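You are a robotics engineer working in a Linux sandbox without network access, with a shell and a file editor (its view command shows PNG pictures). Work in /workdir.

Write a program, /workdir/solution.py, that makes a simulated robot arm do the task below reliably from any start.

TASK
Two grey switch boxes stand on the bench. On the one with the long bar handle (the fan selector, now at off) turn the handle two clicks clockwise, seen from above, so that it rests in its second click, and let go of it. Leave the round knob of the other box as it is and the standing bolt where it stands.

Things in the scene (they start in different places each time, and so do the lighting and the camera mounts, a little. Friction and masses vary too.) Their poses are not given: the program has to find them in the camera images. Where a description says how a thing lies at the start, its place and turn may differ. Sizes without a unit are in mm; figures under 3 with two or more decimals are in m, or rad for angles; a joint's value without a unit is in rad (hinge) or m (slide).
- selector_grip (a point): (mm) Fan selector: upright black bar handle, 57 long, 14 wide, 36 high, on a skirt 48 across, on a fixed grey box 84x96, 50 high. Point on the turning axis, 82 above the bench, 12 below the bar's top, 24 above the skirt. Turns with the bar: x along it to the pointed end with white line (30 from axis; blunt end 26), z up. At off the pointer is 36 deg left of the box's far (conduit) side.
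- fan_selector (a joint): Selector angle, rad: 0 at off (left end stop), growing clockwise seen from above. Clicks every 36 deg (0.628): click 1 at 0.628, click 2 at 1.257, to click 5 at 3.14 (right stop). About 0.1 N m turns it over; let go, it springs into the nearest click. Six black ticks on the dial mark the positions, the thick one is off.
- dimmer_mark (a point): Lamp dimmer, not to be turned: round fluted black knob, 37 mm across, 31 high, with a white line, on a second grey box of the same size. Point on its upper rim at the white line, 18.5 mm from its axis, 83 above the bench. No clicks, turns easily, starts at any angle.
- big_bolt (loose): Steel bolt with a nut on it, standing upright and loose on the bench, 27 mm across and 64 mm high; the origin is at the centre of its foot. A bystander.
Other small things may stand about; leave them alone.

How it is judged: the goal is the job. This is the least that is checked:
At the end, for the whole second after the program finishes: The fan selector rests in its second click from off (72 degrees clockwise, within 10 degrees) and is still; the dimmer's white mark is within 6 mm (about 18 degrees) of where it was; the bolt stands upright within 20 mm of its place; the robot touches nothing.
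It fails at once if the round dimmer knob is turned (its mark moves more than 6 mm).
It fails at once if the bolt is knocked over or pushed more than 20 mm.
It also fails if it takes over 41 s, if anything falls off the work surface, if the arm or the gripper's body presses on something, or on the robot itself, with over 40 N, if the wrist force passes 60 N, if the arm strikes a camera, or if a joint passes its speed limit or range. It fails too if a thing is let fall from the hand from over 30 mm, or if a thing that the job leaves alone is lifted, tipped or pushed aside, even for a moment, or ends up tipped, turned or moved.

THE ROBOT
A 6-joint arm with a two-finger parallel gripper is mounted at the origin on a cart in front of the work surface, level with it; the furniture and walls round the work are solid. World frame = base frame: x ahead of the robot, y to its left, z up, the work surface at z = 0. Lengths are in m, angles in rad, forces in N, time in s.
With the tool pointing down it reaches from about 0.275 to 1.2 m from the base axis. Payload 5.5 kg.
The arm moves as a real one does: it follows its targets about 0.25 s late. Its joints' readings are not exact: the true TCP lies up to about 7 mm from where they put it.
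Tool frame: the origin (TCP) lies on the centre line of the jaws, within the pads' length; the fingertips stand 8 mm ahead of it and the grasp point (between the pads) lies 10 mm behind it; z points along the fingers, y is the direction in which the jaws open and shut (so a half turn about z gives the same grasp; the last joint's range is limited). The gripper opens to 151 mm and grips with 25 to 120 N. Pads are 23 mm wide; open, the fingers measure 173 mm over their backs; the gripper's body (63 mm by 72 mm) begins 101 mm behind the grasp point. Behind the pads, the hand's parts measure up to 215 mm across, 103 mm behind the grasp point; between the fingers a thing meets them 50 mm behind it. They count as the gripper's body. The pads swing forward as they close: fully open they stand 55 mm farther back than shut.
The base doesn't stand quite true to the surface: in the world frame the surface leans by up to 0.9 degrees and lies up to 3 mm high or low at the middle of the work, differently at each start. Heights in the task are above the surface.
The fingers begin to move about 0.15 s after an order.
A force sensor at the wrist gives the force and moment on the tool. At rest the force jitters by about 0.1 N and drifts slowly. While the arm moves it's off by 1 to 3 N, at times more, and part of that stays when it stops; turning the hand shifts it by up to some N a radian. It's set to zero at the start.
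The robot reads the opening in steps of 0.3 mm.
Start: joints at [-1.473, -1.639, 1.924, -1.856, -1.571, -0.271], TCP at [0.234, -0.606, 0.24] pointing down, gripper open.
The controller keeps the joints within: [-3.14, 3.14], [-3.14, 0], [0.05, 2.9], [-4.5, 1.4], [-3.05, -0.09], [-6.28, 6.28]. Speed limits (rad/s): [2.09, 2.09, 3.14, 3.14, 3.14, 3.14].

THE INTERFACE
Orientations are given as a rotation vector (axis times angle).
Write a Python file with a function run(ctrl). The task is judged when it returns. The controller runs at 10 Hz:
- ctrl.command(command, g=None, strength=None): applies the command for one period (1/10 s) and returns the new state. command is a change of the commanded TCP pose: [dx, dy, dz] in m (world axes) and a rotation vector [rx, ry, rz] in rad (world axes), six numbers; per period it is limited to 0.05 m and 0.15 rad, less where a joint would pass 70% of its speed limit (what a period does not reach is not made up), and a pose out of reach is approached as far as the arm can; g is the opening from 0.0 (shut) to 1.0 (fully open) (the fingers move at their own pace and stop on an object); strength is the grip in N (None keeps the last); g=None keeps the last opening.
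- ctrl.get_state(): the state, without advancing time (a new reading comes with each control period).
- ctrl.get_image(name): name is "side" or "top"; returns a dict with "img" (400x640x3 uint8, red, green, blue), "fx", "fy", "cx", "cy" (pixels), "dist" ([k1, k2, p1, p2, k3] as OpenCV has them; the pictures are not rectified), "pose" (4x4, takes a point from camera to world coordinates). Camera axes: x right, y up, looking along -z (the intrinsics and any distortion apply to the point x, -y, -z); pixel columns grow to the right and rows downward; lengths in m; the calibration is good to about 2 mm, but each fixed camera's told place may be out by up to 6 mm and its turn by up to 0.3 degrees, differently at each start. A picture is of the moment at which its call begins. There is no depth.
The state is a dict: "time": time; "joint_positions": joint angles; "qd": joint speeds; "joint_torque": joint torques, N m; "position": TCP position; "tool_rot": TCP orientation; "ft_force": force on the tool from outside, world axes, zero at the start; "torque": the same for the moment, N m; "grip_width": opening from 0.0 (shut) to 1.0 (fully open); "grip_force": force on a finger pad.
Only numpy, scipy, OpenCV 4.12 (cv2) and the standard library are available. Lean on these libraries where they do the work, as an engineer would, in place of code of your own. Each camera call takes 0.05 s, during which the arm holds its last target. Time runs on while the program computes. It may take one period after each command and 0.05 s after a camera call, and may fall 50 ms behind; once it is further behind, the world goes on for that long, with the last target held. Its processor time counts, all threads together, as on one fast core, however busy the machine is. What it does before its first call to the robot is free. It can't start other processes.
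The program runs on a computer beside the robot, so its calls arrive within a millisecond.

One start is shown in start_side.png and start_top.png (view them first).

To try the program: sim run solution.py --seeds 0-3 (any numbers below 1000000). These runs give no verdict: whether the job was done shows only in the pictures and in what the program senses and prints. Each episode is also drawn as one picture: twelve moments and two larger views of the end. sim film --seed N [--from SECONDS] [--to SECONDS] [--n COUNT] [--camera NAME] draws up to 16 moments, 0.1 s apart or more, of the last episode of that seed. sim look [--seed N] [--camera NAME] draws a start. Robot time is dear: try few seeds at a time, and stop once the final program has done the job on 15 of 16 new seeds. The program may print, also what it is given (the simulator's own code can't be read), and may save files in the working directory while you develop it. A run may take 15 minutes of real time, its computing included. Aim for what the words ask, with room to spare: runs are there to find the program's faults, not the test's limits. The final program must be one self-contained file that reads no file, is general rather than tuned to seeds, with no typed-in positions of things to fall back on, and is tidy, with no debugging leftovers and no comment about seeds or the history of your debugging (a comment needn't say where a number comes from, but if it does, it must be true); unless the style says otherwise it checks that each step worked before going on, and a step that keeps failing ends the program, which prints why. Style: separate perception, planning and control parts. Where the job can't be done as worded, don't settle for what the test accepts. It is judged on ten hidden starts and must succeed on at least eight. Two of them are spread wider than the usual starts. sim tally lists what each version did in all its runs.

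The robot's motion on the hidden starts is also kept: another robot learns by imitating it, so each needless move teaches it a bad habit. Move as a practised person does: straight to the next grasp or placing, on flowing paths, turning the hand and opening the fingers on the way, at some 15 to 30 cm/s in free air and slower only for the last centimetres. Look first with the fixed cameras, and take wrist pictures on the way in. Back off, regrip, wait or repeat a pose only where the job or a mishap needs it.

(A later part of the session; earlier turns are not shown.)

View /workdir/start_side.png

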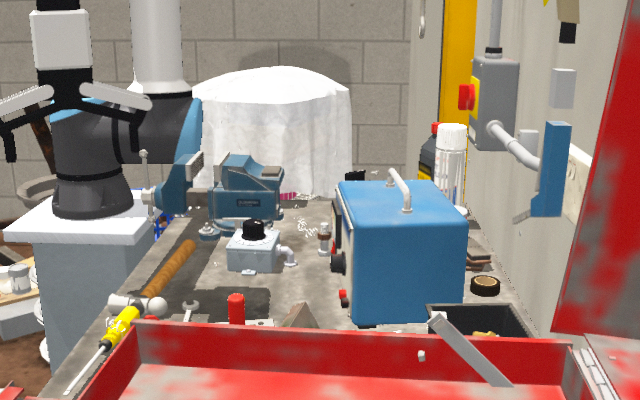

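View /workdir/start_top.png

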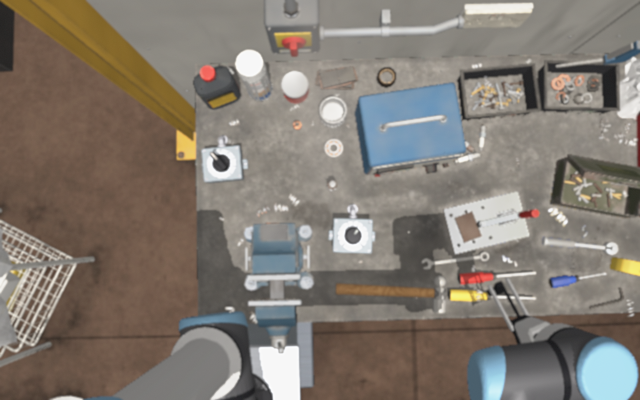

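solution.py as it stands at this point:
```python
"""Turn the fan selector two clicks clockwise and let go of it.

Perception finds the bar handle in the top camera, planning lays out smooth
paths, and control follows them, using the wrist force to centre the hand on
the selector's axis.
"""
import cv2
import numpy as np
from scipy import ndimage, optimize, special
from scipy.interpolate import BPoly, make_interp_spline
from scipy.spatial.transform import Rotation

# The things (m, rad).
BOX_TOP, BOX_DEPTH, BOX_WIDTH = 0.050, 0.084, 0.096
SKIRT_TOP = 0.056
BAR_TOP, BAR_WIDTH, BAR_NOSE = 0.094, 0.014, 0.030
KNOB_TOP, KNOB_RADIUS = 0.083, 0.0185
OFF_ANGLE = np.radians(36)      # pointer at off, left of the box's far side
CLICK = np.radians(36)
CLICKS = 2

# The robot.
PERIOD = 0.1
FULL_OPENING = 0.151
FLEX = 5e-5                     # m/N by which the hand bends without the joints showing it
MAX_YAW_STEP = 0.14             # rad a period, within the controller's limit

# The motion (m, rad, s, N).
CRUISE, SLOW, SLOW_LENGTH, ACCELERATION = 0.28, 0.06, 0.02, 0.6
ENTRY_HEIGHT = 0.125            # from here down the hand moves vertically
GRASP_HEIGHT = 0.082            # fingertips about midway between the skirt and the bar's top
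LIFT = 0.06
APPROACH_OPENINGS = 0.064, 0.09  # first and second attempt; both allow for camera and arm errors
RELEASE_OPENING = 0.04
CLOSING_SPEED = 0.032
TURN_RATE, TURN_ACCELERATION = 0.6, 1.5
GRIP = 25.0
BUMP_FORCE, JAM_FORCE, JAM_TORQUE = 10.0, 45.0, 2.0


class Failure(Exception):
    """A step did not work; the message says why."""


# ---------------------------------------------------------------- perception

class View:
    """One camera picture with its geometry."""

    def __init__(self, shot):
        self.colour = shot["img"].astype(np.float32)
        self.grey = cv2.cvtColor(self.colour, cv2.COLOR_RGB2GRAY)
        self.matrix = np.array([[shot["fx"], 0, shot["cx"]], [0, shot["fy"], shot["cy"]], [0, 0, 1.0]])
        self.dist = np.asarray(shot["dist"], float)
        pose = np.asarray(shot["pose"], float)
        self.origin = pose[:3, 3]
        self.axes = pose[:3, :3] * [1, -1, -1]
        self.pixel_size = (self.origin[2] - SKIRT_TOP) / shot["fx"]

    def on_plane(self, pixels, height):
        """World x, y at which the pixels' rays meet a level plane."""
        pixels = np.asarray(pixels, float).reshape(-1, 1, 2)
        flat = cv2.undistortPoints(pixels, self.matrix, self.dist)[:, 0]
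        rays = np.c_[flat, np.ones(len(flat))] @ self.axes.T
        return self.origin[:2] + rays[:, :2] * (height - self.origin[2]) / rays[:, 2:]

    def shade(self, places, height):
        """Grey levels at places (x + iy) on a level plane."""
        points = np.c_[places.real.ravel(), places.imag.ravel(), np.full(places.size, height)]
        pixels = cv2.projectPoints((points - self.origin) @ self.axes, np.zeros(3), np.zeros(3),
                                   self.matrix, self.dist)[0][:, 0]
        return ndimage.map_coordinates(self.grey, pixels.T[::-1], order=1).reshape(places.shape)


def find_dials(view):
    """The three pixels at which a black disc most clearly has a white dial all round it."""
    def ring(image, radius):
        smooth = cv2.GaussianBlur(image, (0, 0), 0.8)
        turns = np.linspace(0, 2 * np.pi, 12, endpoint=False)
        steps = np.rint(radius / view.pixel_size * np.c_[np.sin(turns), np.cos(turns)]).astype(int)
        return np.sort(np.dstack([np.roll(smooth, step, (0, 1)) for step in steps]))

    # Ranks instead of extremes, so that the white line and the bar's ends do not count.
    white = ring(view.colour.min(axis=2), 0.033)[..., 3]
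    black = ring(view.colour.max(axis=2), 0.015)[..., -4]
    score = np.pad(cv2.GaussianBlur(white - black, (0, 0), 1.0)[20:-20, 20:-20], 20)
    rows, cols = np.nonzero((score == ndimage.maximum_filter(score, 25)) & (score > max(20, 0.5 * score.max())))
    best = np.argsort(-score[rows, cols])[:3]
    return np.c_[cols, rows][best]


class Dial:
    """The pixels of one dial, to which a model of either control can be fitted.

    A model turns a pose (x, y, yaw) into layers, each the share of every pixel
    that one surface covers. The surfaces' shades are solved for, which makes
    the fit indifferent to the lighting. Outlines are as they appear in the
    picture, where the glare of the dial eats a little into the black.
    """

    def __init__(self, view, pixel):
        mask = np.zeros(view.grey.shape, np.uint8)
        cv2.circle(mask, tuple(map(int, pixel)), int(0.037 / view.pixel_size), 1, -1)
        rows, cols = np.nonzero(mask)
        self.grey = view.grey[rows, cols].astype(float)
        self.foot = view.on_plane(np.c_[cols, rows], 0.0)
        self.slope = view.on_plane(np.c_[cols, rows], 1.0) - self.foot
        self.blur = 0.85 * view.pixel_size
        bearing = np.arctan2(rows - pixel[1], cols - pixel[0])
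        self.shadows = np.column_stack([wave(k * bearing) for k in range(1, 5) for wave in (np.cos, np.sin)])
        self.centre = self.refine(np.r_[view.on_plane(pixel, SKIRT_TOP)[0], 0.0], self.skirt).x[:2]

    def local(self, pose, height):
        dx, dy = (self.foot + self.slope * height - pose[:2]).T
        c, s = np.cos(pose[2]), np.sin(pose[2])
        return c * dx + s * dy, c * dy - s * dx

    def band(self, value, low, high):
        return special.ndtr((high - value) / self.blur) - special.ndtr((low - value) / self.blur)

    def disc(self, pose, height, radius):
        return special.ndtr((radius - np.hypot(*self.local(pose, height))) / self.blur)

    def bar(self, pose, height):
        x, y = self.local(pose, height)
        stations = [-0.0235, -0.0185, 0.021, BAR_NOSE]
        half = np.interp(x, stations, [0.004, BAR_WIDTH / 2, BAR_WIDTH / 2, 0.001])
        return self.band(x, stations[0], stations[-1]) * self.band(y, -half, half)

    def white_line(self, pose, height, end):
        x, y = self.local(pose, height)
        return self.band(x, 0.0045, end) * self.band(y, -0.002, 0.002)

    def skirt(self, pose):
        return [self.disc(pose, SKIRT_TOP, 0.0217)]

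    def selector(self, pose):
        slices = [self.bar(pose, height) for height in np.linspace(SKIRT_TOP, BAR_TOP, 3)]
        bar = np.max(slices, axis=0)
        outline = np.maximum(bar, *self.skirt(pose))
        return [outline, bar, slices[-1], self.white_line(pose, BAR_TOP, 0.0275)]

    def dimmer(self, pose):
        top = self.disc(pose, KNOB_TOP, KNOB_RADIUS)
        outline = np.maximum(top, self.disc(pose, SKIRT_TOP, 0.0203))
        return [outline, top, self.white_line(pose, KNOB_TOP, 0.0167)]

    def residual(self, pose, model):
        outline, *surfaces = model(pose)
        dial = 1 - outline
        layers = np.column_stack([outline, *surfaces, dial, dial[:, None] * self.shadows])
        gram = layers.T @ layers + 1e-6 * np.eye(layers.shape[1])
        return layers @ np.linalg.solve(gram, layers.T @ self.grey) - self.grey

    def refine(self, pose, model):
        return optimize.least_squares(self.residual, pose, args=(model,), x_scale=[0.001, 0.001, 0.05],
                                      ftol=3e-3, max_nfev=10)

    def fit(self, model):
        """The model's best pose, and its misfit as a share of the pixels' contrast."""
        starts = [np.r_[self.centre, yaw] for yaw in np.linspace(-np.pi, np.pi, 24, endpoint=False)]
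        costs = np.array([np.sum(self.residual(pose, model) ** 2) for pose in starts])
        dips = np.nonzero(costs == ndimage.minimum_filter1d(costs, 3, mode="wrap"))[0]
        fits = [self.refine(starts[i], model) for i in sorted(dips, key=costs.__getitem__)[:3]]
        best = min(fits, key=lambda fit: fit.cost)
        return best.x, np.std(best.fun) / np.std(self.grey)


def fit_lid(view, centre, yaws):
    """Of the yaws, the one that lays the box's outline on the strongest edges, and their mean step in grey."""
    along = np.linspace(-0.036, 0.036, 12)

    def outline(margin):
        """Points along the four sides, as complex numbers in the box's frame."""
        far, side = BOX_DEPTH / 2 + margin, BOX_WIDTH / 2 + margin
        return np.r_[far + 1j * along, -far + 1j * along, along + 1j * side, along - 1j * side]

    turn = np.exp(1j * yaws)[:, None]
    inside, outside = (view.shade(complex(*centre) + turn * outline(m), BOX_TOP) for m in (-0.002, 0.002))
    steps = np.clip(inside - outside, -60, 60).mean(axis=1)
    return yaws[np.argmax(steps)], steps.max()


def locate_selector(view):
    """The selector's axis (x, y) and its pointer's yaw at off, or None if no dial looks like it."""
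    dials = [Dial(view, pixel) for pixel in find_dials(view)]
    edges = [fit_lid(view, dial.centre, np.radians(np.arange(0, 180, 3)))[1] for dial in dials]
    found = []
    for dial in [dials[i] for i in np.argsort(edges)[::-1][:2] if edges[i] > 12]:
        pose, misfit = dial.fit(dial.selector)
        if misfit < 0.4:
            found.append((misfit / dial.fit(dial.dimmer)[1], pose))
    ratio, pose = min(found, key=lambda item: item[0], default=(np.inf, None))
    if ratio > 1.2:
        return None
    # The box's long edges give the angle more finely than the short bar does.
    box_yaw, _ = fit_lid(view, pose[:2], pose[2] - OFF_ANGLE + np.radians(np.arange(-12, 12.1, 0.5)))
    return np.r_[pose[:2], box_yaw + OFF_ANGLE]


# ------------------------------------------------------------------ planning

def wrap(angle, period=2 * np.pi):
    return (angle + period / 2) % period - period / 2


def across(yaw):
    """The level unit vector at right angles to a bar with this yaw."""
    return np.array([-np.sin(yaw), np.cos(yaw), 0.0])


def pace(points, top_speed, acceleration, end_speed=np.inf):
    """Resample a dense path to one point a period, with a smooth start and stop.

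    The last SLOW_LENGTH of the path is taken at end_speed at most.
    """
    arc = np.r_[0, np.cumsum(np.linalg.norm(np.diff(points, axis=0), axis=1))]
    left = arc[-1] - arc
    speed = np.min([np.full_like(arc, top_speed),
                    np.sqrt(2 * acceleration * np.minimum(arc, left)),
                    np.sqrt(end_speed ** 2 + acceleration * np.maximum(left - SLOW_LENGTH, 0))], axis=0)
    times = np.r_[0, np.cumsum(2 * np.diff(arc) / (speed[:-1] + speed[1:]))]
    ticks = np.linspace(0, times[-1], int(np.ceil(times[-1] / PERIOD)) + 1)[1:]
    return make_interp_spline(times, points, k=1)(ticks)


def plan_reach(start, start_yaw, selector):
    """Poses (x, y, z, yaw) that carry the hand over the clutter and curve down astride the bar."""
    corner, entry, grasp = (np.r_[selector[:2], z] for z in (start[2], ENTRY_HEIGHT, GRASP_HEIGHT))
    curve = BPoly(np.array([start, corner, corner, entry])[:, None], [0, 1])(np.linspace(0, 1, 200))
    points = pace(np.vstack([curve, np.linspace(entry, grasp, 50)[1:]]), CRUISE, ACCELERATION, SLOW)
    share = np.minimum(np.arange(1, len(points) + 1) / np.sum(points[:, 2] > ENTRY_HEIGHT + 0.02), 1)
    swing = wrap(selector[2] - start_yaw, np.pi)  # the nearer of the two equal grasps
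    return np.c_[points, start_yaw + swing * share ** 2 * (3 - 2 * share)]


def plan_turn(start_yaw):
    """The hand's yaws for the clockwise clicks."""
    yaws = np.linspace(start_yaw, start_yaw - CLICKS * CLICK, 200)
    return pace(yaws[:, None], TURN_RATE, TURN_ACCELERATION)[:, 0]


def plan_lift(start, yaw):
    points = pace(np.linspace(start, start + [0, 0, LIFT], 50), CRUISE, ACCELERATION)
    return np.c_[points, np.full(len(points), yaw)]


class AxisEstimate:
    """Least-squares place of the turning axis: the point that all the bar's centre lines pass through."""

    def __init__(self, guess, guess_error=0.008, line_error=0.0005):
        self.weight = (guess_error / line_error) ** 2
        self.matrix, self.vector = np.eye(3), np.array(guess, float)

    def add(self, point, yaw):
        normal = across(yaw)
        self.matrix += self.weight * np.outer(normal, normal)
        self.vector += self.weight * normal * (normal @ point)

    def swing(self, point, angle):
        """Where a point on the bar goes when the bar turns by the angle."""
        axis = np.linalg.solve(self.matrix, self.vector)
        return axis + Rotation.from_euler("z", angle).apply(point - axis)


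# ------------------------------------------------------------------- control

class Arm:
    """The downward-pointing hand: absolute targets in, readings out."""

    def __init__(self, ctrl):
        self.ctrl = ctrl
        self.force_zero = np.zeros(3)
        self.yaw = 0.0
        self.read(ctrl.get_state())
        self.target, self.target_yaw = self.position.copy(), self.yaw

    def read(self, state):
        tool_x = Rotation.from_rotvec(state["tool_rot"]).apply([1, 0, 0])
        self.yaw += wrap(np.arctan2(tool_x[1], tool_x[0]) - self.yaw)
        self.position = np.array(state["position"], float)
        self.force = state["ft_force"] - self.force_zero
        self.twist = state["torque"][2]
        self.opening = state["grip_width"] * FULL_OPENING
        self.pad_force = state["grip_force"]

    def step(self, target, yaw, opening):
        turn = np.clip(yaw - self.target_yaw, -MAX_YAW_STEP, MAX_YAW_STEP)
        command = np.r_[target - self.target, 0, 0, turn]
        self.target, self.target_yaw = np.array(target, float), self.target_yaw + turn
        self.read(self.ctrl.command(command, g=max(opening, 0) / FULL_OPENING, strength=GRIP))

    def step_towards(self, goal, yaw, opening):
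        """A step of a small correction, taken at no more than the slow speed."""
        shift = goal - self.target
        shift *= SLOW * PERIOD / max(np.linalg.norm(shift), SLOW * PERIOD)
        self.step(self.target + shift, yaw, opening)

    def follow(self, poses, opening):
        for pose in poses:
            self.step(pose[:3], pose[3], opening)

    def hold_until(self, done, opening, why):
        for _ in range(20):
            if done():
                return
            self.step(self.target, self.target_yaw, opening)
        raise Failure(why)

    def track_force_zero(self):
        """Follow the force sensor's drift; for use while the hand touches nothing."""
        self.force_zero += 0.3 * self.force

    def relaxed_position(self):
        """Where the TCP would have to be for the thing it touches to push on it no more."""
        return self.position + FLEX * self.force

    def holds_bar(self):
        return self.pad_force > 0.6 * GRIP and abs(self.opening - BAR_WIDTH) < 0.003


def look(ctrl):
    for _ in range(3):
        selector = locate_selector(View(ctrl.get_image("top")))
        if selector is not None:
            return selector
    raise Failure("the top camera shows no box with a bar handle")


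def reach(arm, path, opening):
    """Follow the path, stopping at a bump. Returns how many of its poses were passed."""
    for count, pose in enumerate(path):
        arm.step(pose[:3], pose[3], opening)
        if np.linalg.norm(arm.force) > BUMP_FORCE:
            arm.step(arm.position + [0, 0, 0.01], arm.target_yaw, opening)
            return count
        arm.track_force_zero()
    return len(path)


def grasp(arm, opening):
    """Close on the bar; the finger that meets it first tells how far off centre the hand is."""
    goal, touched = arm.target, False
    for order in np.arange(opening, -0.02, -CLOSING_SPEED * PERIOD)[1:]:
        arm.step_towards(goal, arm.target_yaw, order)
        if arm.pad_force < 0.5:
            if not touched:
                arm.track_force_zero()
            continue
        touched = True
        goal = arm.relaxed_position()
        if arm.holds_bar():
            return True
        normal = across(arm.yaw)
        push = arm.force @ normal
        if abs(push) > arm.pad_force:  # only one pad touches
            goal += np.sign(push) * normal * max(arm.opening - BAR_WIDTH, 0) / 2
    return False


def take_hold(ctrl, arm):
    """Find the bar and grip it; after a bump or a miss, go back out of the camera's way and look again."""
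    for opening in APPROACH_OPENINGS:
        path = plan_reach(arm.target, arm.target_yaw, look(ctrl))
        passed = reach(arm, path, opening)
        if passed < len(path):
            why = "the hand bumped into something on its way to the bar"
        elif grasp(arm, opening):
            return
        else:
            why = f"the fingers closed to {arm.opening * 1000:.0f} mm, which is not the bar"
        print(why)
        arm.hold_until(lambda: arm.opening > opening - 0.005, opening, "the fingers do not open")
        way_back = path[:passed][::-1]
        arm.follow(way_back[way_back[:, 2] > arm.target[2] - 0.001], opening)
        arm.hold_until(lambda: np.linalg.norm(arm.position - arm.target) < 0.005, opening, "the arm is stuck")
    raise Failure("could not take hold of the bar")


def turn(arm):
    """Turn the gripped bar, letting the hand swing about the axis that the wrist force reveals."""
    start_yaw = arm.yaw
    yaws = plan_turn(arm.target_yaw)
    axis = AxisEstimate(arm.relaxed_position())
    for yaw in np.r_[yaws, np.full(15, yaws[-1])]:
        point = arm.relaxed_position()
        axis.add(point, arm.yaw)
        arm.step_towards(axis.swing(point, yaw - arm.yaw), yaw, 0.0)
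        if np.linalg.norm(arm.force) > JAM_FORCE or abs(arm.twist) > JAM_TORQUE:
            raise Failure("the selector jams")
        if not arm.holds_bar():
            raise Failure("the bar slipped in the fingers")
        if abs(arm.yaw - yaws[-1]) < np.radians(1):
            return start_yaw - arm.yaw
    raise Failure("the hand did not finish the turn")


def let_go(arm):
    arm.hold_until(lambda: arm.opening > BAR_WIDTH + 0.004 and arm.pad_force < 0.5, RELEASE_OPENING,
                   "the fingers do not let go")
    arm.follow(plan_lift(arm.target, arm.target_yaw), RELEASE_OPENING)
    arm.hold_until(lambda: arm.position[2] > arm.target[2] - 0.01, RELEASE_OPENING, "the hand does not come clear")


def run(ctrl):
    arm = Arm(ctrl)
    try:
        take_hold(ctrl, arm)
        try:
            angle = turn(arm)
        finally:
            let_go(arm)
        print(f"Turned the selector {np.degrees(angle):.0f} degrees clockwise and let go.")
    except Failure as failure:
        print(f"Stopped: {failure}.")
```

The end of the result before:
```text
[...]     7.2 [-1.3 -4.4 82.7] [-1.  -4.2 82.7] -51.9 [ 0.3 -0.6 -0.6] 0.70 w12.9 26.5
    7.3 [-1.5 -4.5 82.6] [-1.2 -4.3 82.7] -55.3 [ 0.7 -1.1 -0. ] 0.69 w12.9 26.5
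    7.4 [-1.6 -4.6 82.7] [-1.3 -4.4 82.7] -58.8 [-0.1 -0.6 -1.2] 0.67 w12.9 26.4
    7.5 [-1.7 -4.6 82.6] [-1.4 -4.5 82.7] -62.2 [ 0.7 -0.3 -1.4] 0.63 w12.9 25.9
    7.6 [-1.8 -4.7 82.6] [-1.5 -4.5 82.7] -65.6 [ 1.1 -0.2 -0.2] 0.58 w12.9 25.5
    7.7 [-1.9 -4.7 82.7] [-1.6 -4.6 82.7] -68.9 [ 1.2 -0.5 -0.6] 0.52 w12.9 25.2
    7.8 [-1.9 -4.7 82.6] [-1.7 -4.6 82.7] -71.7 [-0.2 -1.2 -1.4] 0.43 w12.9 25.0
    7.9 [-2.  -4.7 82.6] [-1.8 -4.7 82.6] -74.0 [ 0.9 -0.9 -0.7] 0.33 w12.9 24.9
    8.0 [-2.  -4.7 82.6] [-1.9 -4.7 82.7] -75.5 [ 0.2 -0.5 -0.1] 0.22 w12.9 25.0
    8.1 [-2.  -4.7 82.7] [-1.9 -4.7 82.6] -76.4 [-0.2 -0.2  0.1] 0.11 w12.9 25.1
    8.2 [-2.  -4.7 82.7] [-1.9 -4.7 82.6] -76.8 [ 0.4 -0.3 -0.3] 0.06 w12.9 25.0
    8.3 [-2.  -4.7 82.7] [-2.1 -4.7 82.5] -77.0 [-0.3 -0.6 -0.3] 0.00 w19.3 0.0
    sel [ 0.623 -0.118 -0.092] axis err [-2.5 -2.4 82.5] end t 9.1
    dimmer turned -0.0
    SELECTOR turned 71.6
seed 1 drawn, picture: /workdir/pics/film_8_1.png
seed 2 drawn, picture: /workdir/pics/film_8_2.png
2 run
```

```bash
cd /workdir; for s in $(seq 200 299); do f=$(sim look --seed $s --camera top | awk '{print $2}'); mv $f looks/$s.png; done
cat > t4.py <<'E'
import pickle,glob,cv2,numpy as np
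from multiprocessing import Pool
from solution import *
def one(f):
    sh=pickle.load(open('data/g443182.pkl','rb'))['top'][0]; im=cv2.imread(f)[...,::-1]; out=[];ref=None
    for gain in (1,.6,1.25):
        sh['img']=np.clip(im*float(gain),0,255).astype(np.uint8); v=View(sh); p=locate_selector(v)
        if gain==1:
            ref=p; r=[]
            for px in find_dials(v):
                D=Dial(v,px); e=fit_lid(v,D.centre,np.radians(np.arange(0,180,3)))[1]; a=D.fit(D.selector); r.append((e,a[1],a[1]/D.fit(D.dimmer)[1],np.degrees(wrap(a[0][2]-p[2])) if p is not None else 99))
            r.sort(reverse=True); two=sorted(r[:2],key=lambda x:x[2])
            out=[two[0][0],two[1][0],r[2][0] if len(r)>2 else 0,two[0][1],two[0][2],two[1][2],two[0][3],*(p if p is not None else [9,9,9])]
        if p is None or np.abs(p-ref)[:2].max()>.002 or abs(p[2]-ref[2])>.05: print(f,gain,p,ref)
    return out
fs=sorted(glob.glob('looks/*.png')); R=np.array(Pool(4).map(one,fs)); np.set_printoptions(precision=2,suppress=True)
print('edge sel, edge dim, edge 3rd, misfit, ratio sel, ratio dim, bar-box deg, x,y,yaw'); print(R.min(0)); print(R.max(0))
print(np.sort(R[:,4])[-5:],np.sort(R[:,5])[:5],np.sort(R[:,4]/R[:,5])[-5:])
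E
OMP_NUM_THREADS=1 python3 t4.py
```

```bash
cd /workdir; sed -i 's/JAM_TORQUE = 10.0/JAM_TORQUE = 12.0/' solution.py; cat solution.py wrap.txt | sed 's/VERB=True/VERB=False/; s/seen\[.s.\]=_look(c); return seen\[.s.\]/first="s" not in seen; seen["s"]=s=_look(c); return s+first*(np.r_[across(s[2])[:2]*.036,0] if s[0]<.52 else np.r_[np.cos(s[2]),np.sin(s[2]),0]*.055)/' > exp.py; sim run exp.py --seeds 3-4
```

```text
looks/267.png 0.6 None [ 0.39988246 -0.35576119 -0.10142271]
looks/268.png 1.25 None [ 0.61584688 -0.03337396  0.88175122]
looks/136.png 1.25 None [ 0.59306442 -0.12259756  0.47139522]
looks/139.png 1.25 None [ 0.64888482 -0.10939368  0.44809019]
looks/106.png 1.25 [ 0.44000848 -0.34941286  0.74909257] [ 0.43973449 -0.34942419  0.6911607 ]
looks/208.png 1.25 None [ 0.59504926 -0.13348257  0.60152464]
edge sel, edge dim, edge 3rd, misfit, ratio sel, ratio dim, bar-box deg, x,y,yaw
[18.65  8.2   0.    0.12  0.37  1.3  -7.5   0.38 -0.44 -0.4 ]
[56.82 52.98  5.33  0.28  1.1   2.78  3.5   0.7   0.05  1.45]
[0.94 1.   1.03 1.1  1.1 ] [1.3  1.32 1.32 1.34 1.38] [0.55 0.55 0.55 0.57 0.6 ]
```

```text
seed 3: stopped at 2.85 s: the force at the wrist passed 60 N (2.85 s, 0.11 s of it while the program computed)
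  peaks (forces smoothed over 0.04 s; joint_speed as a share of its limit): {'wrist_N': 65.26, 'joint_speed': 0.46}
seed 4: ran (24.48 s, 0.23 s of it while the program computed)
  peaks (forces smoothed over 0.04 s; joint_speed as a share of its limit): {'wrist_N': 20.09, 'joint_speed': 0.41}
  printed:
    the fingers closed to 0 mm, which is not the bar
    Turned the selector 71 degrees clockwise and let go.
    sel [ 0.542 -0.067  0.146] axis err [ 8.  -3.1 82.7] end t 20.9
    SELECTOR turned 70.5
    dimmer turned 0.1
seed 3 drawn, picture: /workdir/pics/film_10_3.png
seed 4 drawn, picture: /workdir/pics/film_10_4.png
2 run
```

```bash
cd /workdir; cat >> t4.py <<'E'
i=np.argsort(R[:,:2].min(1))[:4]; j=np.argsort(-R[:,4])[:2]; print([(fs[k],R[k,:2]) for k in i])
v=[cv2.resize(cv2.imread(fs[k])[120:280,190:450],None,fx=2.4,fy=2.4,interpolation=2) for k in [*i,*j]]
cv2.imwrite('m1.png',np.vstack([np.hstack(v[:3]),np.hstack(v[3:])]))
E
sed 's/(1,.6,1.25)/(1,)/' t4.py > t5.py; OMP_NUM_THREADS=1 python3 t5.py | tail -1
```

View /workdir/m1.png

```text
[('looks/203.png', array([34.79,  8.2 ])), ('looks/296.png', array([33.48, 18.34])), ('looks/267.png', array([18.65, 44.97])), ('looks/287.png', array([20.27, 30.38]))]
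```

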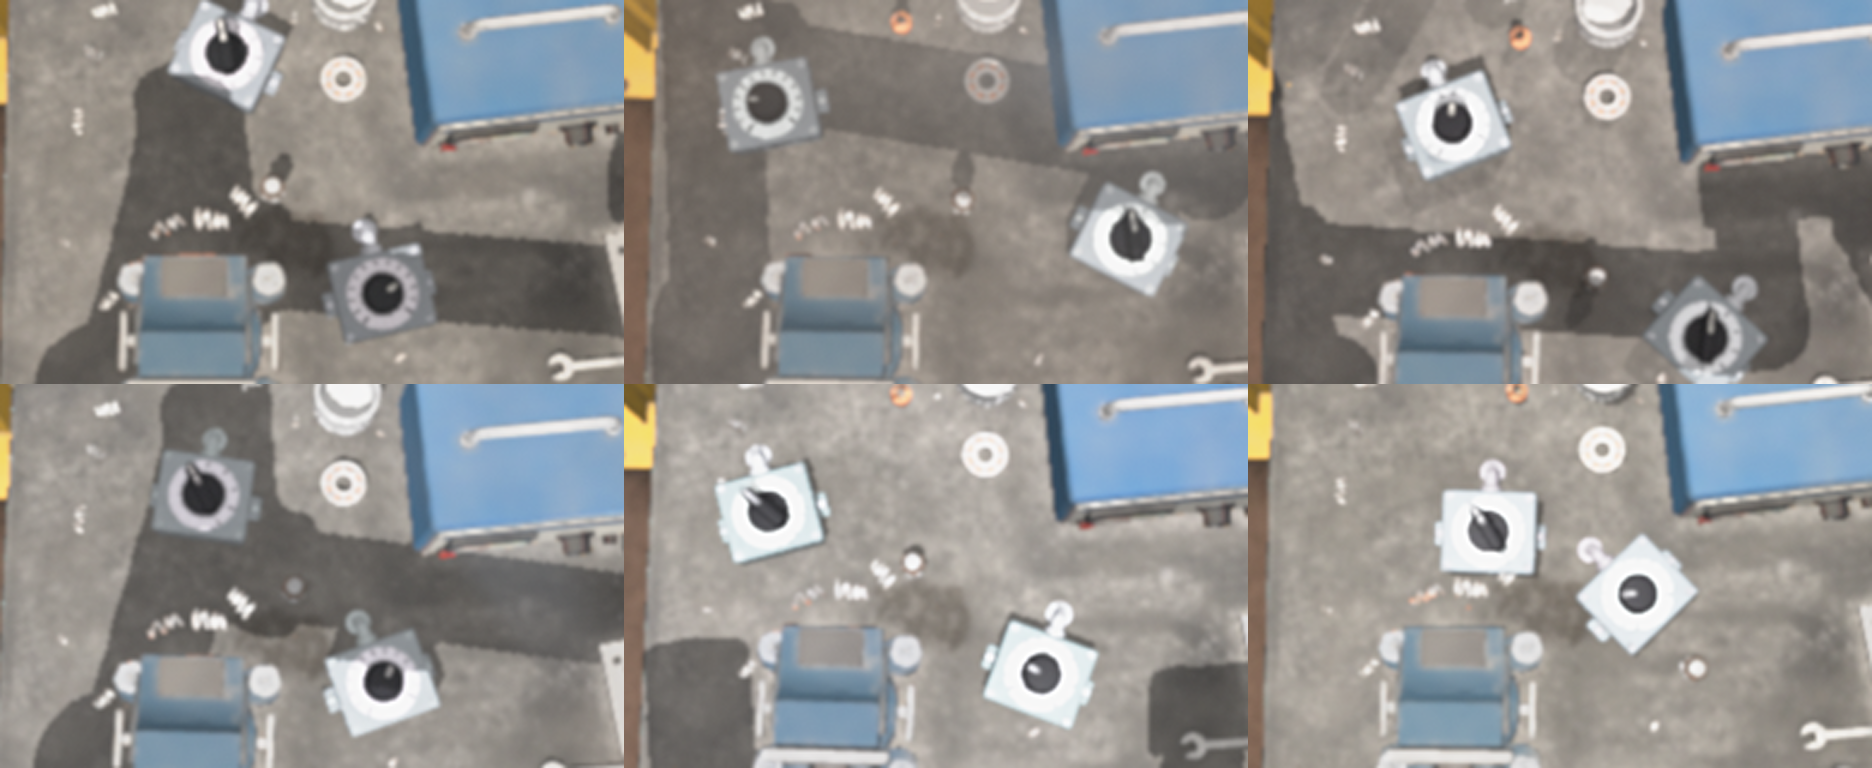

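```bash
cd /workdir; python3 - <<'E'
s=open('solution.py').read()
s=s.replace("steps = np.clip(inside - outside, -60, 60).mean(axis=1)","steps = np.clip(np.log((inside + 1) / (outside + 1)), -0.1, 0.3).mean(axis=1)")
s=s.replace('"""Of the yaws, the one that lays the box\'s outline on the strongest edges, and their mean step in grey."""','''"""Of the yaws, the one that lays the box's outline on the strongest edges, and their contrast."""''')
s=s.replace("0.5 * score.max()","0.3 * score.max()").replace("if edges[i] > 12","if edges[i] > 0.09")
s=s.replace('''    ratio, pose = min(found, key=lambda item: item[0], default=(np.inf, None))
    if ratio > 1.2:
        return None
''','''    # The bar's misfit over the knob's: the selector must beat the other box clearly, or be plain by itself.
    found.sort(key=lambda item: item[0])
    if not found or found[0][0] > (0.8 * found[1][0] if len(found) > 1 else 1.15):
        return None
    pose = found[0][1]
''').replace("if misfit < 0.4:","if misfit < 0.5:")
open('solution.py','w').write(s)
E
sed -i '/^i=np.argsort/,$d' t4.py; echo "print(np.sort(R[:,:2].min(1))[:6],np.sort(R[:,2])[-6:])" >> t4.py;  sed -i 's/precision=2/precision=3/' t4.py; OMP_NUM_THREADS=1 python3 t4.py;  OMP_NUM_THREADS=1 python3 t2.py 2>&1 | grep -E "NONE|err -?([2-9]|[1-9][0-9])\.|^-?0"
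```

```text
edge sel, edge dim, edge 3rd, misfit, ratio sel, ratio dim, bar-box deg, x,y,yaw
[ 0.143  0.071  0.     0.116  0.373  1.301 -7.5    0.385 -0.442 -0.4  ]
[0.284 0.269 0.112 0.284 1.1   2.777 3.5   0.703 0.055 1.451]
[0.944 1.001 1.03  1.099 1.1  ] [1.301 1.318 1.324 1.343 1.375] [0.548 0.548 0.55  0.569 0.6  ]
[0.071 0.14  0.143 0.147 0.157 0.167] [0.089 0.093 0.093 0.105 0.106 0.112]
0.06842379865975226 0.4411809057771992 1.1292792621260879
```

```bash
cd /workdir; cat > t6.py <<'E'
import pickle,glob,cv2,numpy as np
from multiprocessing import Pool
src=open('solution.py').read()
A={};exec(src,A);B={};exec(src.replace("-0.1, 0.3","-0.3, 0.3"),B)
def one(f):
    sh=pickle.load(open('data/g443182.pkl','rb'))['top'][0]; sh['img']=cv2.imread(f)[...,::-1].copy(); v=A['View'](sh); r=[]
    for px in A['find_dials'](v):
        D=A['Dial'](v,px); y=np.radians(np.arange(0,180,3)); c=D.centre
        m=min(D.fit(D.selector)[1],D.fit(D.dimmer)[1]); a,b=A['fit_lid'](v,c,y)[1],B['fit_lid'](v,c,y)[1]
        r.append((.37<c[0]<.72 and -.47<c[1]<.08,a,b,m,a/m,b/m,np.std(D.residual(np.r_[c,0],D.skirt))/np.std(D.grey)))
    return r
R=np.vstack(Pool(4).map(one,sorted(glob.glob('looks/*.png')))); np.set_printoptions(precision=3,suppress=True)
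T=R[R[:,0]>0];F=R[R[:,0]==0];print(len(T),len(F)); print(np.sort(T,0)[[0,1,-2,-1]]);print(np.sort(F,0)[[0,1,-2,-1]])
E
OMP_NUM_THREADS=1 python3 t6.py
```

```text
320 136
[[1.    0.071 0.067 0.101 0.377 0.359 0.187]
 [1.    0.14  0.137 0.104 0.588 0.587 0.193]
 [1.    0.277 0.277 0.284 2.261 2.261 0.441]
 [1.    0.284 0.284 0.288 2.396 2.396 0.492]]
[[0.    0.013 0.01  0.266 0.04  0.026 0.303]
 [0.    0.014 0.01  0.286 0.04  0.029 0.303]
 [0.    0.106 0.106 0.401 0.311 0.311 0.444]
 [0.    0.112 0.112 0.41  0.324 0.324 0.452]]
```

```bash
cd /workdir; sed -i 's|np.clip(np.log((inside + 1) / (outside + 1)), -0.1, 0.3)|np.clip(inside - outside, -60, 60)|; s/edges\[i\] > 0.09/edges[i] > 7/' solution.py; OMP_NUM_THREADS=1 python3 t4.py; cat solution.py
```

```text
looks/106.png 1.25 [ 0.44000848 -0.34941286  0.74909257] [ 0.43973449 -0.34942419  0.6911607 ]
edge sel, edge dim, edge 3rd, misfit, ratio sel, ratio dim, bar-box deg, x,y,yaw
[18.654  8.195  0.     0.116  0.373  1.301 -7.5    0.385 -0.442 -0.4  ]
[56.821 52.979 21.189  0.284  1.1    2.777  3.5    0.703  0.055  1.451]
[0.944 1.001 1.03  1.099 1.1  ] [1.301 1.318 1.324 1.343 1.375] [0.548 0.548 0.55  0.569 0.6  ]
[ 8.195 18.338 18.654 20.265 21.649 23.467] [17.029 17.089 17.632 18.797 19.588 21.189]
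"""Turn the fan selector two clicks clockwise and let go of it.

Perception finds the bar handle in the top camera, planning lays out smooth
paths, and control follows them, using the wrist force to centre the hand on
the selector's axis.
"""
import cv2
import numpy as np
from scipy import ndimage, optimize, special
from scipy.interpolate import BPoly, make_interp_spline
from scipy.spatial.transform import Rotation

# The things (m, rad).
BOX_TOP, BOX_DEPTH, BOX_WIDTH = 0.050, 0.084, 0.096
SKIRT_TOP = 0.056
BAR_TOP, BAR_WIDTH, BAR_NOSE = 0.094, 0.014, 0.030
KNOB_TOP, KNOB_RADIUS = 0.083, 0.0185
OFF_ANGLE = np.radians(36)      # pointer at off, left of the box's far side
CLICK = np.radians(36)
CLICKS = 2

# The robot.
PERIOD = 0.1
FULL_OPENING = 0.151
FLEX = 5e-5                     # m/N by which the hand bends without the joints showing it
MAX_YAW_STEP = 0.14             # rad a period, within the controller's limit

# The motion (m, rad, s, N).
CRUISE, SLOW, SLOW_LENGTH, ACCELERATION = 0.28, 0.06, 0.02, 0.6
ENTRY_HEIGHT = 0.125            # from here down the hand moves vertically
GRASP_HEIGHT = 0.082            # fingertips about midway between the skirt and the bar's top
LIFT = 0.06
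APPROACH_OPENINGS = 0.064, 0.09  # first and second attempt; both allow for camera and arm errors
RELEASE_OPENING = 0.04
CLOSING_SPEED = 0.032
TURN_RATE, TURN_ACCELERATION = 0.6, 1.5
GRIP = 25.0
BUMP_FORCE, JAM_FORCE, JAM_TORQUE = 12.0, 45.0, 2.0


class Failure(Exception):
    """A step did not work; the message says why."""


# ---------------------------------------------------------------- perception

class View:
    """One camera picture with its geometry."""

    def __init__(self, shot):
        self.colour = shot["img"].astype(np.float32)
        self.grey = cv2.cvtColor(self.colour, cv2.COLOR_RGB2GRAY)
        self.matrix = np.array([[shot["fx"], 0, shot["cx"]], [0, shot["fy"], shot["cy"]], [0, 0, 1.0]])
        self.dist = np.asarray(shot["dist"], float)
        pose = np.asarray(shot["pose"], float)
        self.origin = pose[:3, 3]
        self.axes = pose[:3, :3] * [1, -1, -1]
        self.pixel_size = (self.origin[2] - SKIRT_TOP) / shot["fx"]

    def on_plane(self, pixels, height):
        """World x, y at which the pixels' rays meet a level plane."""
        pixels = np.asarray(pixels, float).reshape(-1, 1, 2)
        flat = cv2.undistortPoints(pixels, self.matrix, self.dist)[:, 0]
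        rays = np.c_[flat, np.ones(len(flat))] @ self.axes.T
        return self.origin[:2] + rays[:, :2] * (height - self.origin[2]) / rays[:, 2:]

    def shade(self, places, height):
        """Grey levels at places (x + iy) on a level plane."""
        points = np.c_[places.real.ravel(), places.imag.ravel(), np.full(places.size, height)]
        pixels = cv2.projectPoints((points - self.origin) @ self.axes, np.zeros(3), np.zeros(3),
                                   self.matrix, self.dist)[0][:, 0]
        return ndimage.map_coordinates(self.grey, pixels.T[::-1], order=1).reshape(places.shape)


def find_dials(view):
    """The three pixels at which a black disc most clearly has a white dial all round it."""
    def ring(image, radius):
        smooth = cv2.GaussianBlur(image, (0, 0), 0.8)
        turns = np.linspace(0, 2 * np.pi, 12, endpoint=False)
        steps = np.rint(radius / view.pixel_size * np.c_[np.sin(turns), np.cos(turns)]).astype(int)
        return np.sort(np.dstack([np.roll(smooth, step, (0, 1)) for step in steps]))

    # Ranks instead of extremes, so that the white line and the bar's ends do not count.
    white = ring(view.colour.min(axis=2), 0.033)[..., 3]
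    black = ring(view.colour.max(axis=2), 0.015)[..., -4]
    score = np.pad(cv2.GaussianBlur(white - black, (0, 0), 1.0)[20:-20, 20:-20], 20)
    rows, cols = np.nonzero((score == ndimage.maximum_filter(score, 25)) & (score > max(20, 0.3 * score.max())))
    best = np.argsort(-score[rows, cols])[:3]
    return np.c_[cols, rows][best]


class Dial:
    """The pixels of one dial, to which a model of either control can be fitted.

    A model turns a pose (x, y, yaw) into layers, each the share of every pixel
    that one surface covers. The surfaces' shades are solved for, which makes
    the fit indifferent to the lighting. Outlines are as they appear in the
    picture, where the glare of the dial eats a little into the black.
    """

    def __init__(self, view, pixel):
        mask = np.zeros(view.grey.shape, np.uint8)
        cv2.circle(mask, tuple(map(int, pixel)), int(0.037 / view.pixel_size), 1, -1)
        rows, cols = np.nonzero(mask)
        self.grey = view.grey[rows, cols].astype(float)
        self.foot = view.on_plane(np.c_[cols, rows], 0.0)
        self.slope = view.on_plane(np.c_[cols, rows], 1.0) - self.foot
        self.blur = 0.85 * view.pixel_size
        bearing = np.arctan2(rows - pixel[1], cols - pixel[0])
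        self.shadows = np.column_stack([wave(k * bearing) for k in range(1, 5) for wave in (np.cos, np.sin)])
        self.centre = self.refine(np.r_[view.on_plane(pixel, SKIRT_TOP)[0], 0.0], self.skirt).x[:2]

    def local(self, pose, height):
        dx, dy = (self.foot + self.slope * height - pose[:2]).T
        c, s = np.cos(pose[2]), np.sin(pose[2])
        return c * dx + s * dy, c * dy - s * dx

    def band(self, value, low, high):
        return special.ndtr((high - value) / self.blur) - special.ndtr((low - value) / self.blur)

    def disc(self, pose, height, radius):
        return special.ndtr((radius - np.hypot(*self.local(pose, height))) / self.blur)

    def bar(self, pose, height):
        x, y = self.local(pose, height)
        stations = [-0.0235, -0.0185, 0.021, BAR_NOSE]
        half = np.interp(x, stations, [0.004, BAR_WIDTH / 2, BAR_WIDTH / 2, 0.001])
        return self.band(x, stations[0], stations[-1]) * self.band(y, -half, half)

    def white_line(self, pose, height, end):
        x, y = self.local(pose, height)
        return self.band(x, 0.0045, end) * self.band(y, -0.002, 0.002)

    def skirt(self, pose):
        return [self.disc(pose, SKIRT_TOP, 0.0217)]

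    def selector(self, pose):
        slices = [self.bar(pose, height) for height in np.linspace(SKIRT_TOP, BAR_TOP, 3)]
        bar = np.max(slices, axis=0)
        outline = np.maximum(bar, *self.skirt(pose))
        return [outline, bar, slices[-1], self.white_line(pose, BAR_TOP, 0.0275)]

    def dimmer(self, pose):
        top = self.disc(pose, KNOB_TOP, KNOB_RADIUS)
        outline = np.maximum(top, self.disc(pose, SKIRT_TOP, 0.0203))
        return [outline, top, self.white_line(pose, KNOB_TOP, 0.0167)]

    def residual(self, pose, model):
        outline, *surfaces = model(pose)
        dial = 1 - outline
        layers = np.column_stack([outline, *surfaces, dial, dial[:, None] * self.shadows])
        gram = layers.T @ layers + 1e-6 * np.eye(layers.shape[1])
        return layers @ np.linalg.solve(gram, layers.T @ self.grey) - self.grey

    def refine(self, pose, model):
        return optimize.least_squares(self.residual, pose, args=(model,), x_scale=[0.001, 0.001, 0.05],
                                      ftol=3e-3, max_nfev=10)

    def fit(self, model):
        """The model's best pose, and its misfit as a share of the pixels' contrast."""
        starts = [np.r_[self.centre, yaw] for yaw in np.linspace(-np.pi, np.pi, 24, endpoint=False)]
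        costs = np.array([np.sum(self.residual(pose, model) ** 2) for pose in starts])
        dips = np.nonzero(costs == ndimage.minimum_filter1d(costs, 3, mode="wrap"))[0]
        fits = [self.refine(starts[i], model) for i in sorted(dips, key=costs.__getitem__)[:3]]
        best = min(fits, key=lambda fit: fit.cost)
        return best.x, np.std(best.fun) / np.std(self.grey)


def fit_lid(view, centre, yaws):
    """Of the yaws, the one that lays the box's outline on the strongest edges, and their contrast."""
    along = np.linspace(-0.036, 0.036, 12)

    def outline(margin):
        """Points along the four sides, as complex numbers in the box's frame."""
        far, side = BOX_DEPTH / 2 + margin, BOX_WIDTH / 2 + margin
        return np.r_[far + 1j * along, -far + 1j * along, along + 1j * side, along - 1j * side]

    turn = np.exp(1j * yaws)[:, None]
    inside, outside = (view.shade(complex(*centre) + turn * outline(m), BOX_TOP) for m in (-0.002, 0.002))
    steps = np.clip(inside - outside, -60, 60).mean(axis=1)
    return yaws[np.argmax(steps)], steps.max()


def locate_selector(view):
    """The selector's axis (x, y) and its pointer's yaw at off, or None if no dial looks like it."""
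    dials = [Dial(view, pixel) for pixel in find_dials(view)]
    edges = [fit_lid(view, dial.centre, np.radians(np.arange(0, 180, 3)))[1] for dial in dials]
    found = []
    for dial in [dials[i] for i in np.argsort(edges)[::-1][:2] if edges[i] > 7]:
        pose, misfit = dial.fit(dial.selector)
        if misfit < 0.5:
            found.append((misfit / dial.fit(dial.dimmer)[1], pose))
    # The bar's misfit over the knob's: the selector must beat the other box clearly, or be plain by itself.
    found.sort(key=lambda item: item[0])
    if not found or found[0][0] > (0.8 * found[1][0] if len(found) > 1 else 1.15):
        return None
    pose = found[0][1]
    # The box's long edges give the angle more finely than the short bar does.
    box_yaw, _ = fit_lid(view, pose[:2], pose[2] - OFF_ANGLE + np.radians(np.arange(-12, 12.1, 0.5)))
    return np.r_[pose[:2], box_yaw + OFF_ANGLE]


# ------------------------------------------------------------------ planning

def wrap(angle, period=2 * np.pi):
    return (angle + period / 2) % period - period / 2


def across(yaw):
    """The level unit vector at right angles to a bar with this yaw."""
    return np.array([-np.sin(yaw), np.cos(yaw), 0.0])


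def pace(points, top_speed, acceleration, end_speed=np.inf):
    """Resample a dense path to one point a period, with a smooth start and stop.

    The last SLOW_LENGTH of the path is taken at end_speed at most.
    """
    arc = np.r_[0, np.cumsum(np.linalg.norm(np.diff(points, axis=0), axis=1))]
    left = arc[-1] - arc
    speed = np.min([np.full_like(arc, top_speed),
                    np.sqrt(2 * acceleration * np.minimum(arc, left)),
                    np.sqrt(end_speed ** 2 + acceleration * np.maximum(left - SLOW_LENGTH, 0))], axis=0)
    times = np.r_[0, np.cumsum(2 * np.diff(arc) / (speed[:-1] + speed[1:]))]
    ticks = np.linspace(0, times[-1], int(np.ceil(times[-1] / PERIOD)) + 1)[1:]
    return make_interp_spline(times, points, k=1)(ticks)


def plan_reach(start, start_yaw, selector):
    """Poses (x, y, z, yaw) that carry the hand over the clutter and curve down astride the bar."""
    corner, entry, grasp = (np.r_[selector[:2], z] for z in (start[2], ENTRY_HEIGHT, GRASP_HEIGHT))
    curve = BPoly(np.array([start, corner, corner, entry])[:, None], [0, 1])(np.linspace(0, 1, 200))
    points = pace(np.vstack([curve, np.linspace(entry, grasp, 50)[1:]]), CRUISE, ACCELERATION, SLOW)
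    share = np.minimum(np.arange(1, len(points) + 1) / np.sum(points[:, 2] > ENTRY_HEIGHT + 0.02), 1)
    swing = wrap(selector[2] - start_yaw, np.pi)  # the nearer of the two equal grasps
    return np.c_[points, start_yaw + swing * share ** 2 * (3 - 2 * share)]


def plan_turn(start_yaw):
    """The hand's yaws for the clockwise clicks."""
    yaws = np.linspace(start_yaw, start_yaw - CLICKS * CLICK, 200)
    return pace(yaws[:, None], TURN_RATE, TURN_ACCELERATION)[:, 0]


def plan_lift(start, yaw):
    points = pace(np.linspace(start, start + [0, 0, LIFT], 50), CRUISE, ACCELERATION)
    return np.c_[points, np.full(len(points), yaw)]


class AxisEstimate:
    """Least-squares place of the turning axis: the point that all the bar's centre lines pass through."""

    def __init__(self, guess, guess_error=0.008, line_error=0.0005):
        self.weight = (guess_error / line_error) ** 2
        self.matrix, self.vector = np.eye(3), np.array(guess, float)

    def add(self, point, yaw):
        normal = across(yaw)
        self.matrix += self.weight * np.outer(normal, normal)
        self.vector += self.weight * normal * (normal @ point)

    def swing(self, point, angle):
        """Where a point on the bar goes when the bar turns by the angle."""
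        axis = np.linalg.solve(self.matrix, self.vector)
        return axis + Rotation.from_euler("z", angle).apply(point - axis)


# ------------------------------------------------------------------- control

class Arm:
    """The downward-pointing hand: absolute targets in, readings out."""

    def __init__(self, ctrl):
        self.ctrl = ctrl
        self.force_zero = np.zeros(3)
        self.yaw = 0.0
        self.read(ctrl.get_state())
        self.target, self.target_yaw = self.position.copy(), self.yaw

    def read(self, state):
        tool_x = Rotation.from_rotvec(state["tool_rot"]).apply([1, 0, 0])
        self.yaw += wrap(np.arctan2(tool_x[1], tool_x[0]) - self.yaw)
        self.position = np.array(state["position"], float)
        self.force = state["ft_force"] - self.force_zero
        self.twist = state["torque"][2]
        self.opening = state["grip_width"] * FULL_OPENING
        self.pad_force = state["grip_force"]

    def step(self, target, yaw, opening):
        turn = np.clip(yaw - self.target_yaw, -MAX_YAW_STEP, MAX_YAW_STEP)
        command = np.r_[target - self.target, 0, 0, turn]
        self.target, self.target_yaw = np.array(target, float), self.target_yaw + turn
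        self.read(self.ctrl.command(command, g=max(opening, 0) / FULL_OPENING, strength=GRIP))

    def step_towards(self, goal, yaw, opening):
        """A step of a small correction, taken at no more than the slow speed."""
        shift = goal - self.target
        shift *= SLOW * PERIOD / max(np.linalg.norm(shift), SLOW * PERIOD)
        self.step(self.target + shift, yaw, opening)

    def follow(self, poses, opening):
        for pose in poses:
            self.step(pose[:3], pose[3], opening)

    def hold_until(self, done, opening, why):
        for _ in range(20):
            if done():
                return
            self.step(self.target, self.target_yaw, opening)
        raise Failure(why)

    def track_force_zero(self):
        """Follow the force sensor's drift; for use while the hand touches nothing."""
        self.force_zero += 0.3 * self.force

    def relaxed_position(self):
        """Where the TCP would have to be for the thing it touches to push on it no more."""
        return self.position + FLEX * self.force

    def holds_bar(self):
        return self.pad_force > 0.6 * GRIP and abs(self.opening - BAR_WIDTH) < 0.003


def look(ctrl):
    for _ in range(3):
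        selector = locate_selector(View(ctrl.get_image("top")))
        if selector is not None:
            return selector
    raise Failure("the top camera shows no box with a bar handle")


def reach(arm, path, opening):
    """Follow the path, stopping at a bump. Returns how many of its poses were passed."""
    for count, pose in enumerate(path):
        arm.step(pose[:3], pose[3], opening)
        if np.linalg.norm(arm.force) > BUMP_FORCE:
            arm.step(arm.position + [0, 0, 0.01], arm.target_yaw, opening)
            return count
        arm.track_force_zero()
    return len(path)


def grasp(arm, opening):
    """Close on the bar; the finger that meets it first tells how far off centre the hand is."""
    goal, touched = arm.target, False
    for order in np.arange(opening, -0.02, -CLOSING_SPEED * PERIOD)[1:]:
        arm.step_towards(goal, arm.target_yaw, order)
        if arm.pad_force < 0.5:
            if not touched:
                arm.track_force_zero()
            continue
        touched = True
        goal = arm.relaxed_position()
        if arm.holds_bar():
            return True
        normal = across(arm.yaw)
        push = arm.force @ normal
        if abs(push) > arm.pad_force:  # only one pad touches
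            goal += np.sign(push) * normal * max(arm.opening - BAR_WIDTH, 0) / 2
    return False


def take_hold(ctrl, arm):
    """Find the bar and grip it; after a bump or a miss, go back out of the camera's way and look again."""
    for opening in APPROACH_OPENINGS:
        path = plan_reach(arm.target, arm.target_yaw, look(ctrl))
        passed = reach(arm, path, opening)
        if passed < len(path):
            why = "the hand bumped into something on its way to the bar"
        elif grasp(arm, opening):
            return
        else:
            why = f"the fingers closed to {arm.opening * 1000:.0f} mm, which is not the bar"
        print(why)
        arm.hold_until(lambda: arm.opening > opening - 0.005, opening, "the fingers do not open")
        way_back = path[:passed][::-1]
        arm.follow(way_back[way_back[:, 2] > arm.target[2] - 0.001], opening)
        arm.hold_until(lambda: np.linalg.norm(arm.position - arm.target) < 0.005, opening, "the arm is stuck")
    raise Failure("could not take hold of the bar")


def turn(arm):
    """Turn the gripped bar, letting the hand swing about the axis that the wrist force reveals."""
    start_yaw = arm.yaw
    yaws = plan_turn(arm.target_yaw)
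    axis = AxisEstimate(arm.relaxed_position())
    for yaw in np.r_[yaws, np.full(15, yaws[-1])]:
        point = arm.relaxed_position()
        axis.add(point, arm.yaw)
        arm.step_towards(axis.swing(point, yaw - arm.yaw), yaw, 0.0)
        if np.linalg.norm(arm.force) > JAM_FORCE or abs(arm.twist) > JAM_TORQUE:
            raise Failure("the selector jams")
        if not arm.holds_bar():
            raise Failure("the bar slipped in the fingers")
        if abs(arm.yaw - yaws[-1]) < np.radians(1):
            return start_yaw - arm.yaw
    raise Failure("the hand did not finish the turn")


def let_go(arm):
    arm.hold_until(lambda: arm.opening > BAR_WIDTH + 0.004 and arm.pad_force < 0.5, RELEASE_OPENING,
                   "the fingers do not let go")
    arm.follow(plan_lift(arm.target, arm.target_yaw), RELEASE_OPENING)
    arm.hold_until(lambda: arm.position[2] > arm.target[2] - 0.01, RELEASE_OPENING, "the hand does not come clear")


def run(ctrl):
    arm = Arm(ctrl)
    try:
        take_hold(ctrl, arm)
        try:
            angle = turn(arm)
        finally:
            let_go(arm)
        print(f"Turned the selector {np.degrees(angle):.0f} degrees clockwise and let go.")
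    except Failure as failure:
        print(f"Stopped: {failure}.")
```

```bash
cd /workdir; cat > t6.py <<'E'
import pickle,glob,cv2,numpy as np
from multiprocessing import Pool
src=open('solution.py').read().replace("return np.c_[cols, rows][best]","return zip(np.c_[cols, rows][best],score[rows,cols][best])")
A={};exec(src,A)
def one(f):
    sh=pickle.load(open('data/g443182.pkl','rb'))['top'][0]; sh['img']=cv2.imread(f)[...,::-1].copy(); v=A['View'](sh); r=[]
    for px,s in A['find_dials'](v):
        D=A['Dial'](v,px); y=np.radians(np.arange(0,180,3)); c=D.centre
        m=min(D.fit(D.selector)[1],D.fit(D.dimmer)[1]); a=A['fit_lid'](v,c,y)[1]
        r.append((.37<c[0]<.72 and -.47<c[1]<.08,s,a,m,a/m,a*s,a*s/m,*c))
    return r
L=Pool(4).map(one,sorted(glob.glob('looks/*.png')));R=np.vstack(L); np.set_printoptions(precision=3,suppress=True,linewidth=150)
T=R[R[:,0]>0];F=R[R[:,0]==0];print(len(T),len(F)); print(np.sort(T,0)[[0,1,2,-2,-1]]);print(np.sort(F,0)[[0,1,-3,-2,-1]]); print(F[F[:,2]>10][:8])
for k in (1,2,4,5,6): print(k,min(min(x[k] for x in r if x[0])/max([x[k] for x in r if not x[0]]+[1e-9]) for r in L))
E
OMP_NUM_THREADS=1 python3 t6.py
```

```text
320 136
[[    1.       87.659     8.195     0.101    43.629   781.608  4161.12      0.384    -0.443]
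 [    1.       94.923    18.338     0.104    77.077  1607.52   6756.498     0.384    -0.443]
 [    1.       95.376    18.654     0.105    86.973  2177.149 10773.397     0.389    -0.44 ]
 [    1.      165.386    55.239     0.284   450.099  8110.55  64721.03      0.701     0.051]
 [    1.      172.356    56.821     0.288   475.287  8362.51  70561.091     0.703     0.054]]
[[   0.      40.972    1.594    0.266    4.944   96.688  265.818    0.451   -0.973]
 [   0.      41.044    1.878    0.286    5.461  104.851  328.245    0.454   -0.972]
 [   0.      80.097   18.797    0.397   55.642  831.571 2430.282    0.804   -0.591]
 [   0.      82.388   19.588    0.401   56.713  952.979 2759.135    0.807   -0.582]
 [   0.      83.722   21.189    0.41    62.107 1070.698 3138.326    1.007   -0.16 ]]
[[   0.      40.972   17.089    0.41    41.7    700.167 1708.521    0.804   -0.972]
 [   0.      50.531   21.189    0.341   62.107 1070.698 3138.326    0.483   -0.593]
 [   0.      59.461   13.051    0.333   39.24   776.009 2333.232    1.007   -0.16 ]
 [   0.      45.94    16.682    0.356   46.816  766.359 2150.763    0.788   -0.973]
 [   0.      41.684   16.011    0.339   47.242  667.393 1969.253    0.451   -0.591]
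 [   0.      49.374   16.832    0.342   49.221  831.091 2430.282    0.783   -0.97 ]
 [   0.      41.452   17.632    0.365   48.294  730.881 2001.894    0.769   -0.97 ]
 [   0.      48.651   19.588    0.345   56.713  952.979 2759.135    0.498   -0.593]]
1 1.3130676
2 1.0769007
4 1.7443794865343454
5 1.9331127
6 3.131284132416388
```

```bash
cd /workdir; python3 - <<'E'
s=open('solution.py').read()
s=s.replace('"""The three pixels at which a black disc most clearly has a white dial all round it."""','"""The three pixels at which a black disc most clearly has a white dial all round it, with their scores."""')
s=s.replace("return np.c_[cols, rows][best]","return [((cols[i], rows[i]), score[rows[i], cols[i]]) for i in best]")
a=s.index("    dials = [Dial(view");b=s.index("    # The box's long edges")
s=s[:a]+'''    boxes = []
    for pixel, score in find_dials(view):
        dial = Dial(view, pixel)
        _, edges = fit_lid(view, dial.centre, np.radians(np.arange(0, 180, 3)))
        (pose, bar_misfit), (_, knob_misfit) = dial.fit(dial.selector), dial.fit(dial.dimmer)
        likeness = score * edges / min(bar_misfit, knob_misfit)
        if likeness > 3200:
            boxes.append(Box(likeness, bar_misfit / knob_misfit, pose))
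    boxes = sorted(boxes, key=lambda box: -box.likeness)[:2]
    boxes.sort(key=lambda box: box.roundness)
    # The selector must be clearly less round than the other box's control, or a plain bar by itself.
    if not boxes or boxes[0].roundness > (0.8 * boxes[1].roundness if len(boxes) > 1 else 1.15):
        return None
    pose = boxes[0].pose
'''+s[b:]
s=s.replace("def locate_selector",'''Box = namedtuple("Box", "likeness roundness pose")


def locate_selector''').replace('"""\nimport cv2','"""\nfrom collections import namedtuple\n\nimport cv2')
s=s.replace('''        if passed < len(path):
            why = "the hand bumped into something on its way to the bar"
''','''        if passed < len(path):
            print("The hand bumped into something on its way to the bar.")
''').replace('''            why = f"the fingers closed to {arm.opening * 1000:.0f} mm, which is not the bar"
        print(why)
''','''            print(f"The fingers closed to {arm.opening * 1000:.0f} mm, which is not the bar.")
''')
s=s.replace('''    start_yaw = arm.yaw
    yaws = plan_turn''','''    start_yaw = arm.yaw
    yaws = plan_turn''').replace("APPROACH_OPENINGS = 0.064, 0.09  # first and second attempt; both allow for camera and arm errors","APPROACH_OPENINGS = 0.064, 0.09  # one per attempt; the room beside the bar is for camera and arm errors")
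open('solution.py','w').write(s)
E
sed -i 's/for px in find_dials/for px,_ in find_dials/' t4.py t2.py wrap.txt; OMP_NUM_THREADS=1 python3 t4.py | head -8
sim run solution.py --seeds 1000-1007
```

```text
looks/106.png 1.25 [ 0.44000848 -0.34941286  0.74909257] [ 0.43973449 -0.34942419  0.6911607 ]
edge sel, edge dim, edge 3rd, misfit, ratio sel, ratio dim, bar-box deg, x,y,yaw
[18.654  8.195  0.     0.116  0.373  1.301 -7.5    0.385 -0.442 -0.4  ]
[56.821 52.979 21.189  0.284  1.1    2.777  3.5    0.703  0.055  1.451]
[0.944 1.001 1.03  1.099 1.1  ] [1.301 1.318 1.324 1.343 1.375] [0.548 0.548 0.55  0.569 0.6  ]
[ 8.195 18.338 18.654 20.265 21.649 23.467] [17.029 17.089 17.632 18.797 19.588 21.189]
seed 1000: ran (9.62 s, 0.07 s of it while the program computed)
  peaks (forces smoothed over 0.04 s; joint_speed as a share of its limit): {'wrist_N': 10.41, 'joint_speed': 0.4}
  printed:
    Turned the selector 71 degrees clockwise and let go.
seed 1001: ran (10.59 s, 0.14 s of it while the program computed)
  peaks (forces smoothed over 0.04 s; joint_speed as a share of its limit): {'wrist_N': 8.99, 'joint_speed': 0.27}
  printed:
    Turned the selector 71 degrees clockwise and let go.
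seed 1002: ran (9.11 s, 0.06 s of it while the program computed)
  peaks (forces smoothed over 0.04 s; joint_speed as a share of its limit): {'wrist_N': 34.98, 'joint_speed': 0.57}
  printed:
    Turned the selector 71 degrees clockwise and let go.
seed 1003: ran (10.57 s, 0.12 s of it while the program computed)
  peaks (forces smoothed over 0.04 s; joint_speed as a share of its limit): {'wrist_N': 13.05, 'joint_speed': 0.38}
  printed:
    Turned the selector 71 degrees clockwise and let go.
seed 1004: ran (10.69 s, 0.14 s of it while the program computed)
  peaks (forces smoothed over 0.04 s; joint_speed as a share of its limit): {'wrist_N': 7.37, 'joint_speed': 0.33}
  printed:
    Turned the selector 71 degrees clockwise and let go.
seed 1005: ran (10.32 s, 0.17 s of it while the program computed)
  peaks (forces smoothed over 0.04 s; joint_speed as a share of its limit): {'wrist_N': 13.46, 'joint_speed': 0.35}
  printed:
    Turned the selector 71 degrees clockwise and let go.
seed 1006: ran (9.54 s, 0.19 s of it while the program computed)
  peaks (forces smoothed over 0.04 s; joint_speed as a share of its limit): {'wrist_N': 16.71, 'joint_speed': 0.24}
  printed:
    Turned the selector 71 degrees clockwise and let go.
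seed 1007: ran (9.68 s, 0.13 s of it while the program computed)
  peaks (forces smoothed over 0.04 s; joint_speed as a share of its limit): {'wrist_N': 5.88, 'joint_speed': 0.48}
  printed:
    Turned the selector 71 degrees clockwise and let go.
seed 1000 drawn, picture: /workdir/pics/film_18_1000.png
seed 1001 drawn, picture: /workdir/pics/film_18_1001.png
seed 1002 drawn, picture: /workdir/pics/film_18_1002.png
seed 1003 drawn, picture: /workdir/pics/film_18_1003.png
seed 1004 drawn, picture: /workdir/pics/film_18_1004.png
seed 1005 drawn, picture: /workdir/pics/film_18_1005.png
seed 1006 drawn, picture: /workdir/pics/film_18_1006.png
seed 1007 drawn, picture: /workdir/pics/film_18_1007.png
8 run
```

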